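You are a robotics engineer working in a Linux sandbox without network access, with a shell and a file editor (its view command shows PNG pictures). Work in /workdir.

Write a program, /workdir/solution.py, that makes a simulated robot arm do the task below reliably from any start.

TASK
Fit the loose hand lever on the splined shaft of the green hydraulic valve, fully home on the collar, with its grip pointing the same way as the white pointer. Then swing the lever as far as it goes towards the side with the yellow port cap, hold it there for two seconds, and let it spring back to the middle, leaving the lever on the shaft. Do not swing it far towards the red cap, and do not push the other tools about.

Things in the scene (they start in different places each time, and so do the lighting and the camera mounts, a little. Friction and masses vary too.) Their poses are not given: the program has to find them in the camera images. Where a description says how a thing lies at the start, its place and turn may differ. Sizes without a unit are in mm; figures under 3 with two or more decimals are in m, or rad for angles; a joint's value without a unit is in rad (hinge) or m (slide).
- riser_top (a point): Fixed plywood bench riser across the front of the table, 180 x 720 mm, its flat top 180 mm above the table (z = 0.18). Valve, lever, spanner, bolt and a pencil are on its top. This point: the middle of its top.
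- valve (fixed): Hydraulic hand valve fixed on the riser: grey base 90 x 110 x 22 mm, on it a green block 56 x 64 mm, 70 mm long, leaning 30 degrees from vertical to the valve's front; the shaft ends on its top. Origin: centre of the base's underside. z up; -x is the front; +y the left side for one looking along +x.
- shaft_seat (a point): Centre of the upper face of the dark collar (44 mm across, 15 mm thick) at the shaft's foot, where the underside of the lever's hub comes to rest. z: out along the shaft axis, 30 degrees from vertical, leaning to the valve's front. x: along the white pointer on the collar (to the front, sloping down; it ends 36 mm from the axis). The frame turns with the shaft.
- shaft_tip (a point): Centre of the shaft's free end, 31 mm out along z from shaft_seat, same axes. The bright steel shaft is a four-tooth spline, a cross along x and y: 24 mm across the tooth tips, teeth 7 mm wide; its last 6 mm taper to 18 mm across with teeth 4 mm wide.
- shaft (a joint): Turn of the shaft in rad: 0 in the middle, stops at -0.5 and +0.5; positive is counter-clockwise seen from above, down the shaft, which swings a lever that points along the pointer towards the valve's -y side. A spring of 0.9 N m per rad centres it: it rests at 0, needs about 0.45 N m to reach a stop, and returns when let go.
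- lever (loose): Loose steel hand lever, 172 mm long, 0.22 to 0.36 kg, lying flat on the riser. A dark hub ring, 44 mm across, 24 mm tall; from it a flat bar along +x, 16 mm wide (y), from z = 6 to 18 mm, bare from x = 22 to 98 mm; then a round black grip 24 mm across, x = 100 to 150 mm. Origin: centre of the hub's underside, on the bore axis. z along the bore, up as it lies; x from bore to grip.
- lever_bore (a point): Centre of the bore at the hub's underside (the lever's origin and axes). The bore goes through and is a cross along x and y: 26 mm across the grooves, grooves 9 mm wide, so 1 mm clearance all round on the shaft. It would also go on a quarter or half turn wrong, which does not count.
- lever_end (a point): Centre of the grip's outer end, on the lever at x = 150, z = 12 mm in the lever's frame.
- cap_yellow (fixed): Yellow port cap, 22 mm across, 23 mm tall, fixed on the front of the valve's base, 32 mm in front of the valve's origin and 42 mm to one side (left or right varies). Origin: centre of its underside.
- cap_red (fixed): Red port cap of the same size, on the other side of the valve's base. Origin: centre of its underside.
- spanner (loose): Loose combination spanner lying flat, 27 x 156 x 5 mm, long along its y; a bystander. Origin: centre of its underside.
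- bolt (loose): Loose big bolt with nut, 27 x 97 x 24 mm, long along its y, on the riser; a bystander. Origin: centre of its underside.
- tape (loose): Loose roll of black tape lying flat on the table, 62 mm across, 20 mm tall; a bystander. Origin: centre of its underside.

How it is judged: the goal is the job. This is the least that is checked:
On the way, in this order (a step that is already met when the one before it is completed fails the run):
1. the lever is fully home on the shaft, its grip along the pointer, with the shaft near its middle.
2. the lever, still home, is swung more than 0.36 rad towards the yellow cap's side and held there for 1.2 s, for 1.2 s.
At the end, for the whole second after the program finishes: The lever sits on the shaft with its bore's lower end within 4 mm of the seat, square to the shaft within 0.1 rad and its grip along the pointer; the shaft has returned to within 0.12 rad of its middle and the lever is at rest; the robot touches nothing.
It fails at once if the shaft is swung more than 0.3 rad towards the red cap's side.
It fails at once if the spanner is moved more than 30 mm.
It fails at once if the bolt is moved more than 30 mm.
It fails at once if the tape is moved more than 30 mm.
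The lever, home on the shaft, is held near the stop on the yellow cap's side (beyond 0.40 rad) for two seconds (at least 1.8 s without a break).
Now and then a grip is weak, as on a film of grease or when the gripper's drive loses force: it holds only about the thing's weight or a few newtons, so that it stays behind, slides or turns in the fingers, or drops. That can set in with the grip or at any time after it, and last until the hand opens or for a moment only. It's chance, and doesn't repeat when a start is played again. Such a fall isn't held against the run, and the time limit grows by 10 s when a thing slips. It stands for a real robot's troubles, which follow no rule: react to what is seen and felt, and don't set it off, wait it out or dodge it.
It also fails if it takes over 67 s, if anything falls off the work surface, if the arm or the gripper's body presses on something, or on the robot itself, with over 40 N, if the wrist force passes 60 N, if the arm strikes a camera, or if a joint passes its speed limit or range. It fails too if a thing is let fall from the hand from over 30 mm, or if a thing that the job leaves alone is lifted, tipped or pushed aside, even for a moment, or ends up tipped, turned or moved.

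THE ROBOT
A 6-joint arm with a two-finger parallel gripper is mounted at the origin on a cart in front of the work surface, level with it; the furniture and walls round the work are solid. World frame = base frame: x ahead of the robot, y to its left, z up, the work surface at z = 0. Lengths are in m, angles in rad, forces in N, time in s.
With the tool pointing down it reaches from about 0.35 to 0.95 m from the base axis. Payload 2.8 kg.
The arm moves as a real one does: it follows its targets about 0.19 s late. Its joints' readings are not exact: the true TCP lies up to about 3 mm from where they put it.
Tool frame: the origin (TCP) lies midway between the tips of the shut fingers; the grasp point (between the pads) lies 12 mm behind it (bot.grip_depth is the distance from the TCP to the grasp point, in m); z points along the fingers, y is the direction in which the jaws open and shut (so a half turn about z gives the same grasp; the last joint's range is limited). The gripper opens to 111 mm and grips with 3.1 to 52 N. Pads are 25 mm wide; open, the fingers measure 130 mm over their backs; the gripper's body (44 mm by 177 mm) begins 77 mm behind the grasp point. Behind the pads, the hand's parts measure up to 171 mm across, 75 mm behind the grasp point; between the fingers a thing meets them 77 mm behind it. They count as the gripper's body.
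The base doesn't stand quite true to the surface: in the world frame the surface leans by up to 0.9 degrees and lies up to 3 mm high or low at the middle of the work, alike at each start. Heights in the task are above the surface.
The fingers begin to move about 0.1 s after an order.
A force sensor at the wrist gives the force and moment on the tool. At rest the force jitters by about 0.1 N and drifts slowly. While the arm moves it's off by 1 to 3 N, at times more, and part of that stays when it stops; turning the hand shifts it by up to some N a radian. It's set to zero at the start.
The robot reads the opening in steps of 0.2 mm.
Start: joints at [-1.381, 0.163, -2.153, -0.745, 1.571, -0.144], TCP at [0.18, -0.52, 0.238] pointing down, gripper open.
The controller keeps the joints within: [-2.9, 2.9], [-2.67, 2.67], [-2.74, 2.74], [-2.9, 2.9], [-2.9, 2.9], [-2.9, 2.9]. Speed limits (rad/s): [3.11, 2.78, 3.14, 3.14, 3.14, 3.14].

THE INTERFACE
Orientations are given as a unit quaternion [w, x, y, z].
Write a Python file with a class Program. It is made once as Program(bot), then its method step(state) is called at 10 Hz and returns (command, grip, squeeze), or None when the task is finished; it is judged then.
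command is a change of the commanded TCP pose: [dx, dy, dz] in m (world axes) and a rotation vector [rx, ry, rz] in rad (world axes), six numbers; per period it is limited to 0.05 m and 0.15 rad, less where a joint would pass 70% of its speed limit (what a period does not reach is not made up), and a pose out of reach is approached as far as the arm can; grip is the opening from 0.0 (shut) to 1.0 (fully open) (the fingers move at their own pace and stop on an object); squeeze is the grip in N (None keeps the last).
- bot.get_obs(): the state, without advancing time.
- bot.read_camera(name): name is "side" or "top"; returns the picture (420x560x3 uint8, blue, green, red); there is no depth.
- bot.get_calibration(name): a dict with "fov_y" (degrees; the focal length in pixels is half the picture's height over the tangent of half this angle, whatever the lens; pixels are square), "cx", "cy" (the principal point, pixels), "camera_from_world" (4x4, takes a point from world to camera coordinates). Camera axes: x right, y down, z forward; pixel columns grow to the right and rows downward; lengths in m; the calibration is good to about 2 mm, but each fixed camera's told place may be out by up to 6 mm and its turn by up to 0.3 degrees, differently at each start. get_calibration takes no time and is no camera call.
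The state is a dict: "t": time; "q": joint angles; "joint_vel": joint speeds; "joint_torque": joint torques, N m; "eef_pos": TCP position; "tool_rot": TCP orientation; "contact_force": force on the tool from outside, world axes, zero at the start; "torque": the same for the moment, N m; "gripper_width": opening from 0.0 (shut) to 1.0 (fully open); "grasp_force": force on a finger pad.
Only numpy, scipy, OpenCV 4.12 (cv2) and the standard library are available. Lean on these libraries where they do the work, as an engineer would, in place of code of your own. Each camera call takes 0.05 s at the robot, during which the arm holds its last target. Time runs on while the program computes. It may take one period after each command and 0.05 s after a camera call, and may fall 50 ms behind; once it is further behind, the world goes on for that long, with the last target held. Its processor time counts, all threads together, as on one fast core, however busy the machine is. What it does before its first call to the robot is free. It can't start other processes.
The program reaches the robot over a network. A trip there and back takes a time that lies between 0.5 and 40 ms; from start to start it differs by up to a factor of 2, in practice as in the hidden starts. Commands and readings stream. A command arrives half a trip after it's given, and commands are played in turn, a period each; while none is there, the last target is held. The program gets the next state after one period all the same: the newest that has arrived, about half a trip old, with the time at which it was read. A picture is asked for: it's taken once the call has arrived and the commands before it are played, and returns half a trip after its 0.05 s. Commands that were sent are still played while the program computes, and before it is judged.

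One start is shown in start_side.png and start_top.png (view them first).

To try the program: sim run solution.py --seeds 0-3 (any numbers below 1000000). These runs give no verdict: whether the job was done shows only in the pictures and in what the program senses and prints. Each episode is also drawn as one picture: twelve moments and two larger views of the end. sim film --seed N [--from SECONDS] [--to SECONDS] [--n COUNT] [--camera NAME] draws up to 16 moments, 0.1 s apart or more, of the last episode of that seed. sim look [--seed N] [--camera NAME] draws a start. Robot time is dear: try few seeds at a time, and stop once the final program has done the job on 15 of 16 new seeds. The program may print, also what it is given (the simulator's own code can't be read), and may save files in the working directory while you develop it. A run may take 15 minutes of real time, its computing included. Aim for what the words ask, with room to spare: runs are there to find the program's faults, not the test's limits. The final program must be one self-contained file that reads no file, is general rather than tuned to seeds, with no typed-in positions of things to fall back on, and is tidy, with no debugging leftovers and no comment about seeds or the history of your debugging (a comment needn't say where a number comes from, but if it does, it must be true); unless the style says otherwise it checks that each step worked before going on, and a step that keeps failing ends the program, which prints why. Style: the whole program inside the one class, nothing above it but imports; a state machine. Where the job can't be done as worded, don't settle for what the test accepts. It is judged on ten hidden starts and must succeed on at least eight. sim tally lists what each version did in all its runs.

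View /workdir/start_side.png

View /workdir/start_top.png

```bash
cd /workdir; ls -la; sim --help; sim run --help; sim look --help; sim film --help; nproc; python3 -c "import cv2, scipy, numpy; print(cv2.__version__, scipy.__version__, numpy.__version__)"; python3 -c "import matplotlib"
```

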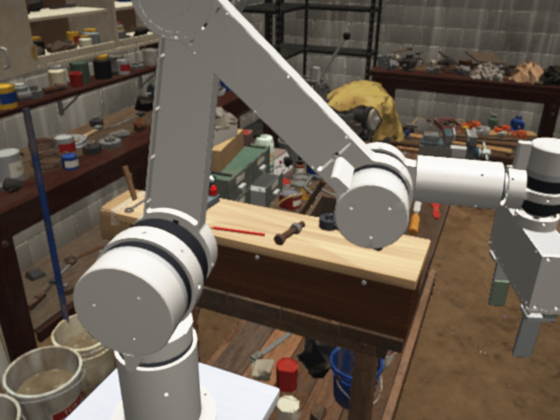

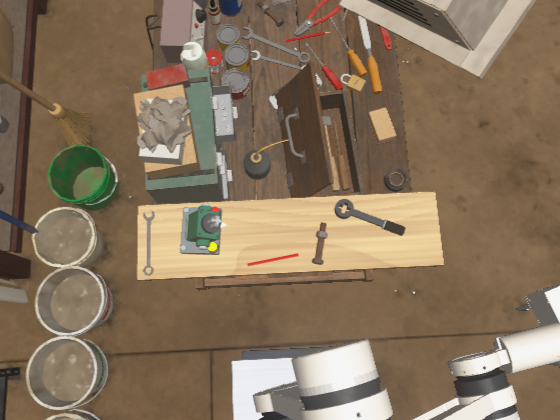

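```text
total 636
drwxr-xr-x  3 agent agent   4096 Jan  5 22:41 .
drwxr-xr-x 23 root  root    4096 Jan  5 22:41 ..
drwxr-xr-x  2 agent agent   4096 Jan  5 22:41 pics
-rw-r--r--  1 agent agent 347972 Jan  1  1970 start_side.png
-rw-r--r--  1 agent agent 286890 Jan  1  1970 start_top.png
usage: sim [-h] {run,look,film,tally} ...

positional arguments:
  {run,look,film,tally}

options:
  -h, --help            show this help message and exit
usage: sim run [-h] [--seeds SEEDS] [--film] program

positional arguments:
  program

options:
  -h, --help     show this help message and exit
  --seeds SEEDS
  --film
usage: sim look [-h] [--seed SEED] [--camera CAMERA]

options:
  -h, --help       show this help message and exit
  --seed SEED
  --camera CAMERA
usage: sim film [-h] [--seed SEED] [--from START] [--to STOP] [--n N]
                [--camera CAMERA]

options:
  -h, --help       show this help message and exit
  --seed SEED
  --from START
  --to STOP
  --n N
  --camera CAMERA
4
4.12.0 1.16.1 2.3.5
Traceback (most recent call last):
  File "<string>", line 1, in <module>
    import matplotlib
ModuleNotFoundError: No module named 'matplotlib'
```

```bash
cd /workdir; ls -la . pics; sim tally; for s in 1 2 3; do sim look --seed $s --camera top; done; sim look --seed 1; ls pics
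```

```bash
cd /workdir; python3 -c "
import cv2
im=cv2.imread('start_top.png')
cv2.imwrite('z.png',cv2.resize(im[170:300,125:455],None,fx=5,fy=5,interpolation=cv2.INTER_CUBIC))"
```

View /workdir/z.png

```text
.:
total 636
drwxr-xr-x  3 agent agent   4096 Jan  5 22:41 .
drwxr-xr-x 23 root  root    4096 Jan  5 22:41 ..
drwxr-xr-x  2 agent agent   4096 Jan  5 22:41 pics
-rw-r--r--  1 agent agent 347972 Jan  1  1970 start_side.png
-rw-r--r--  1 agent agent 286890 Jan  1  1970 start_top.png

pics:
total 8
drwxr-xr-x 2 agent agent 4096 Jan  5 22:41 .
drwxr-xr-x 3 agent agent 4096 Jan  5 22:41 ..
no runs yet
picture: /workdir/pics/look_1.png
picture: /workdir/pics/look_2.png
picture: /workdir/pics/look_3.png
picture: /workdir/pics/look_4.png
look_1.png
look_2.png
look_3.png
look_4.png
```

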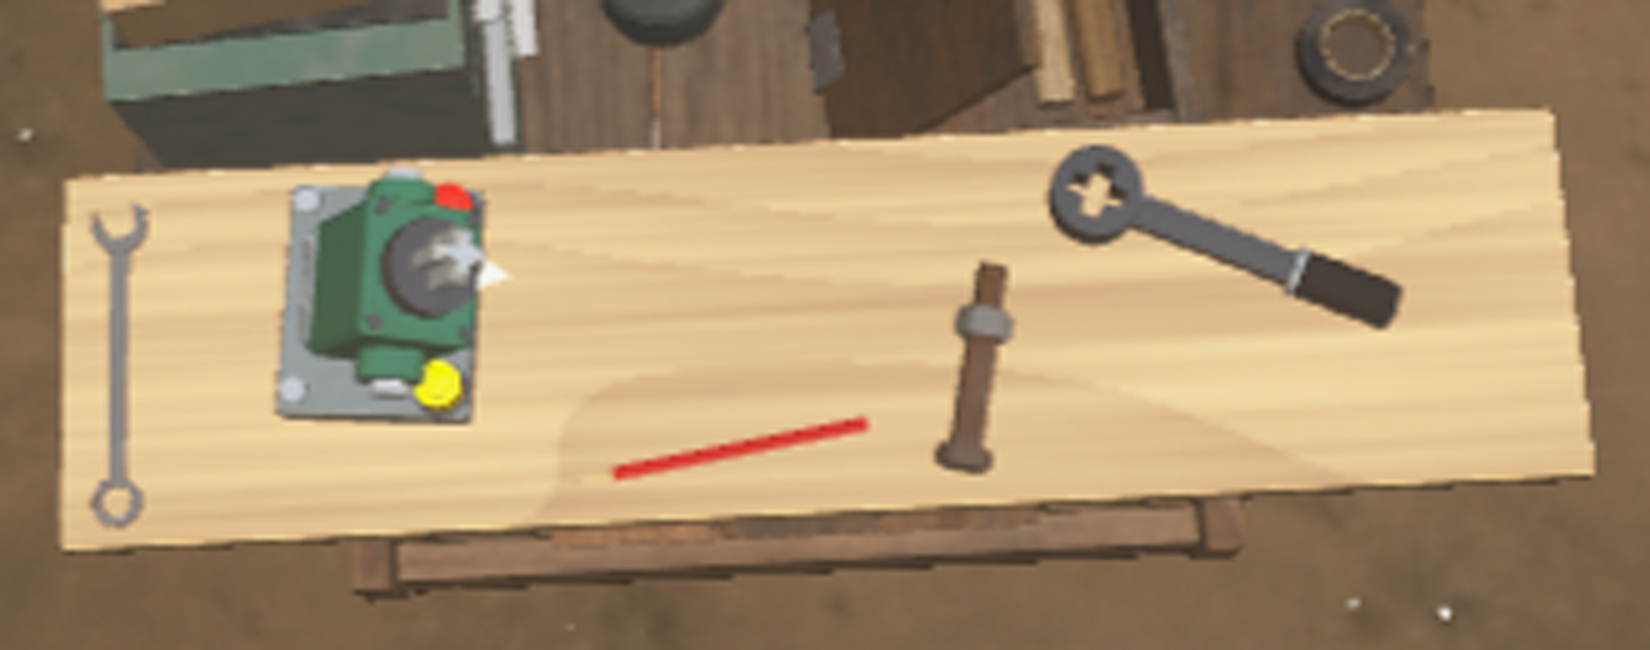

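```bash
cd /workdir; python3 -c "
import cv2,numpy as np
ims=[cv2.imread(f'pics/look_{i}.png') for i in (1,2,3,4)]
print([i.shape for i in ims])
ims=[cv2.resize(i,(840,630)) for i in ims]
cv2.imwrite('z.png',np.vstack([np.hstack(ims[:2]),np.hstack(ims[2:])]))"
```

View /workdir/z.png

```text
[(420, 560, 3), (420, 560, 3), (420, 560, 3), (420, 560, 3)]
```

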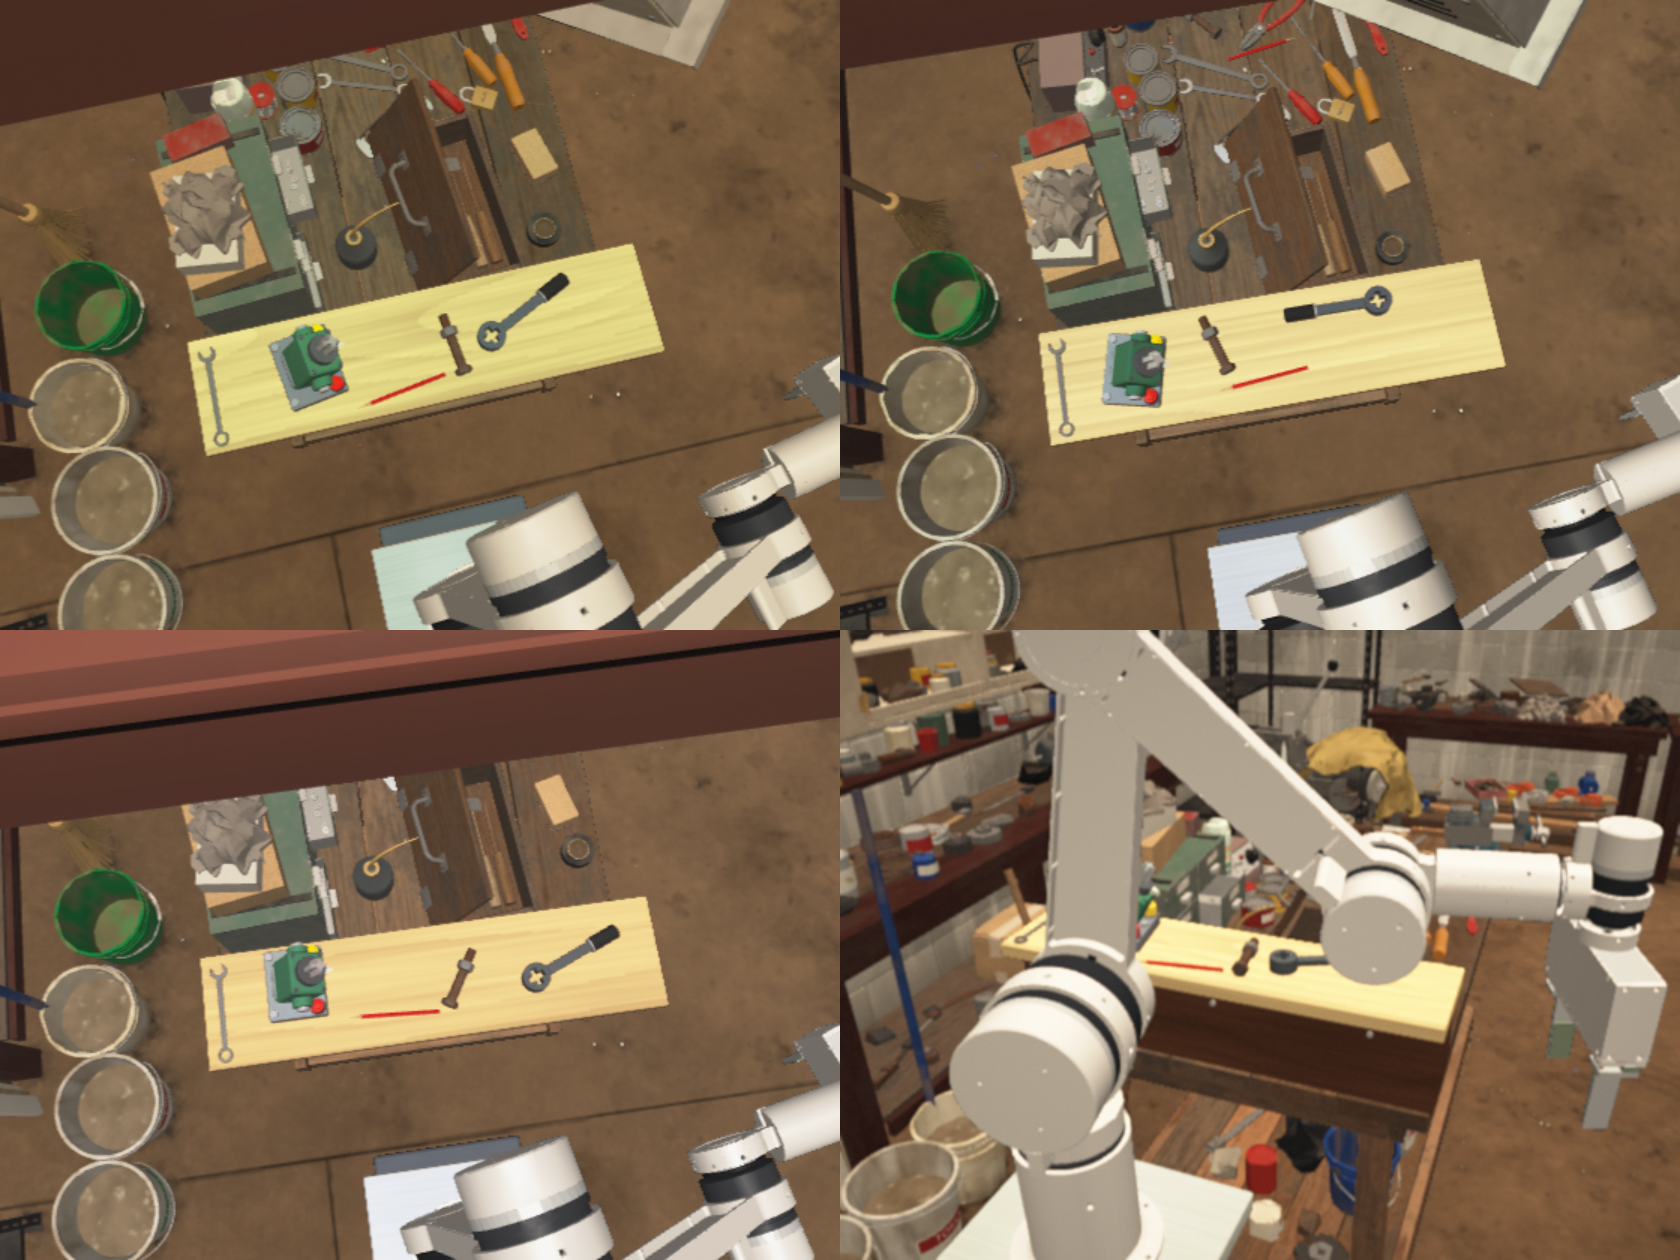

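```bash
cd /workdir; mkdir -p data; cat > cap.py <<'E'
import numpy as np, pickle, time, os
class Program:
    def __init__(s,bot): s.bot=bot
    def step(s,st):
        b=s.bot
        d={n:(b.read_camera(n),b.get_calibration(n)) for n in('top','side')}
        d['top2']=b.read_camera('top'); d['st']=st
        key='%06d'%int(abs(np.array(d['top'][1]['camera_from_world'])[0,3])*1e7%1e6)
        pickle.dump(d,open(f'data/s_{key}.pkl','wb'))
        print(key)
        return None
E
time sim run cap.py --seeds 0-11; ls data; python3 -c "
import pickle,glob,numpy as np
np.set_printoptions(precision=4,suppress=True)
for i,f in enumerate(sorted(glob.glob('data/s_*'))):
    d=pickle.load(open(f,'rb'))
    if i==0: print(d['top'][1],d['side'][1],d['st'])
    print(f,[ (np.linalg.inv(d[n][1]['camera_from_world'])[:3,3],round(d[n][1]['fov_y'],1)) for n in('top','side')], (d['top'][0].astype(float)-d['top2']).std())
"
```

```text
seed 0: ran (1.56 s)
  peaks (forces smoothed over 0.04 s; joint_speed as a share of its limit): {'wrist_N': 0.02, 'joint_speed': 0.0}
  printed:
    893111
seed 1: ran (1.54 s)
  peaks (forces smoothed over 0.04 s; joint_speed as a share of its limit): {'wrist_N': 0.02, 'joint_speed': 0.0}
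  printed:
    067637
seed 2: ran (1.57 s)
  peaks (forces smoothed over 0.04 s; joint_speed as a share of its limit): {'wrist_N': 0.02, 'joint_speed': 0.0}
  printed:
    892879
seed 3: ran (1.55 s)
  peaks (forces smoothed over 0.04 s; joint_speed as a share of its limit): {'wrist_N': 0.02, 'joint_speed': 0.0}
  printed:
    702235
seed 4: ran (1.54 s)
  peaks (forces smoothed over 0.04 s; joint_speed as a share of its limit): {'wrist_N': 0.02, 'joint_speed': 0.0}
  printed:
    038543
seed 5: ran (1.52 s)
  peaks (forces smoothed over 0.04 s; joint_speed as a share of its limit): {'wrist_N': 0.02, 'joint_speed': 0.0}
  printed:
    867995
seed 6: ran (1.52 s)
  peaks (forces smoothed over 0.04 s; joint_speed as a share of its limit): {'wrist_N': 0.02, 'joint_speed': 0.0}
  printed:
    382680
seed 7: ran (1.57 s)
  peaks (forces smoothed over 0.04 s; joint_speed as a share of its limit): {'wrist_N': 0.02, 'joint_speed': 0.0}
  printed:
    262041
seed 8: ran (1.57 s)
  peaks (forces smoothed over 0.04 s; joint_speed as a share of its limit): {'wrist_N': 0.02, 'joint_speed': 0.0}
  printed:
    033897
seed 9: ran (1.57 s)
  peaks (forces smoothed over 0.04 s; joint_speed as a share of its limit): {'wrist_N': 0.02, 'joint_speed': 0.0}
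  printed:
    510331
seed 10: ran (1.53 s)
  peaks (forces smoothed over 0.04 s; joint_speed as a share of its limit): {'wrist_N': 0.02, 'joint_speed': 0.0}
  printed:
    102674
seed 11: ran (1.55 s)
  peaks (forces smoothed over 0.04 s; joint_speed as a share of its limit): {'wrist_N': 0.02, 'joint_speed': 0.0}
  printed:
    639489
12 run
s_033897.pkl
s_038543.pkl
s_067637.pkl
s_102674.pkl
s_262041.pkl
s_382680.pkl
s_510331.pkl
s_639489.pkl
s_702235.pkl
s_867995.pkl
s_892879.pkl
s_893111.pkl
{'fov_y': 41.06514737621937, 'cx': 282.1502712083743, 'cy': 202.4103239348496, 'camera_from_world': array([[-0.2203, -0.9754, -0.0117,  0.1034],
       [-0.9435,  0.2161, -0.2514,  0.5439],
       [ 0.2477, -0.0444, -0.9678,  1.3897],
       [ 0.    ,  0.    ,  0.    ,  1.    ]])} {'fov_y': 42.85615336447079, 'cx': 275.7279382036951, 'cy': 204.95299588388832, 'camera_from_world': array([[ 0.3622, -0.9318, -0.0237, -0.2003],
       [-0.4241, -0.1421, -0.8944,  0.3845],
       [ 0.83  ,  0.3341, -0.4467,  0.969 ],
       [ 0.    ,  0.    ,  0.    ,  1.    ]])} {'t': 0.0, 'q': array([-1.3814,  0.1631, -2.1539, -0.7445,  1.5708, -0.1443]), 'joint_vel': array([-0.001 ,  0.0011,  0.0002,  0.0003,  0.    ,  0.0008]), 'joint_torque': array([  0.0103, -22.6619,  16.726 ,  -4.3645,   0.0024,  -0.0014]), 'eef_pos': array([ 0.1801, -0.5192,  0.2378]), 'tool_rot': array([-0.0006,  0.8147, -0.5798, -0.0006]), 'contact_force': array([0., 0., 0.]), 'torque': array([-0.0122,  0.0043,  0.0026]), 'grasp_force': 0.0, 'gripper_width': 0.9998377793799567}
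data/s_033897.pkl [(array([0.1917, 0.045 , 1.4829]), 41.1), (array([-0.5686, -0.4557,  0.7719]), 42.9)] 0.5811958157211171
data/s_038543.pkl [(array([0.2179, 0.0389, 1.4602]), 41.1), (array([-0.5887, -0.4585,  0.7802]), 42.9)] 0.6133575466991905
data/s_067637.pkl [(array([0.216 , 0.0397, 1.4637]), 41.1), (array([-0.5787, -0.4598,  0.779 ]), 42.9)] 0.5944070204462355
data/s_102674.pkl [(array([0.2054, 0.0341, 1.4941]), 41.1), (array([-0.5818, -0.4443,  0.7558]), 42.9)] 0.5738318529507714
data/s_262041.pkl [(array([0.2168, 0.0499, 1.4594]), 41.1), (array([-0.595 , -0.4838,  0.7492]), 42.9)] 0.5973153800282611
data/s_382680.pkl [(array([0.1993, 0.0203, 1.4888]), 41.1), (array([-0.5936, -0.4706,  0.7812]), 42.9)] 0.5925226960471257
data/s_510331.pkl [(array([0.1883, 0.0333, 1.4899]), 41.1), (array([-0.5786, -0.4839,  0.7635]), 42.9)] 0.5845804491077344
data/s_639489.pkl [(array([0.1936, 0.0366, 1.4617]), 41.1), (array([-0.5911, -0.4673,  0.7608]), 42.9)] 0.587085464628124
data/s_702235.pkl [(array([0.2177, 0.0315, 1.4874]), 41.1), (array([-0.5967, -0.4672,  0.7708]), 42.9)] 0.593261001421724
data/s_867995.pkl [(array([0.1914, 0.0382, 1.4917]), 41.1), (array([-0.5668, -0.469 ,  0.7637]), 42.9)] 0.5871784419656083
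data/s_892879.pkl [(array([0.2025, 0.0319, 1.4926]), 41.1), (array([-0.5736, -0.4648,  0.774 ]), 42.9)] 0.5825753997007179
data/s_893111.pkl [(array([0.2163, 0.0503, 1.4682]), 41.1), (array([-0.5964, -0.4646,  0.7558]), 42.9)] 0.571784113808091

real	0m26.600s
user	0m0.044s
sys	0m0.011s
```

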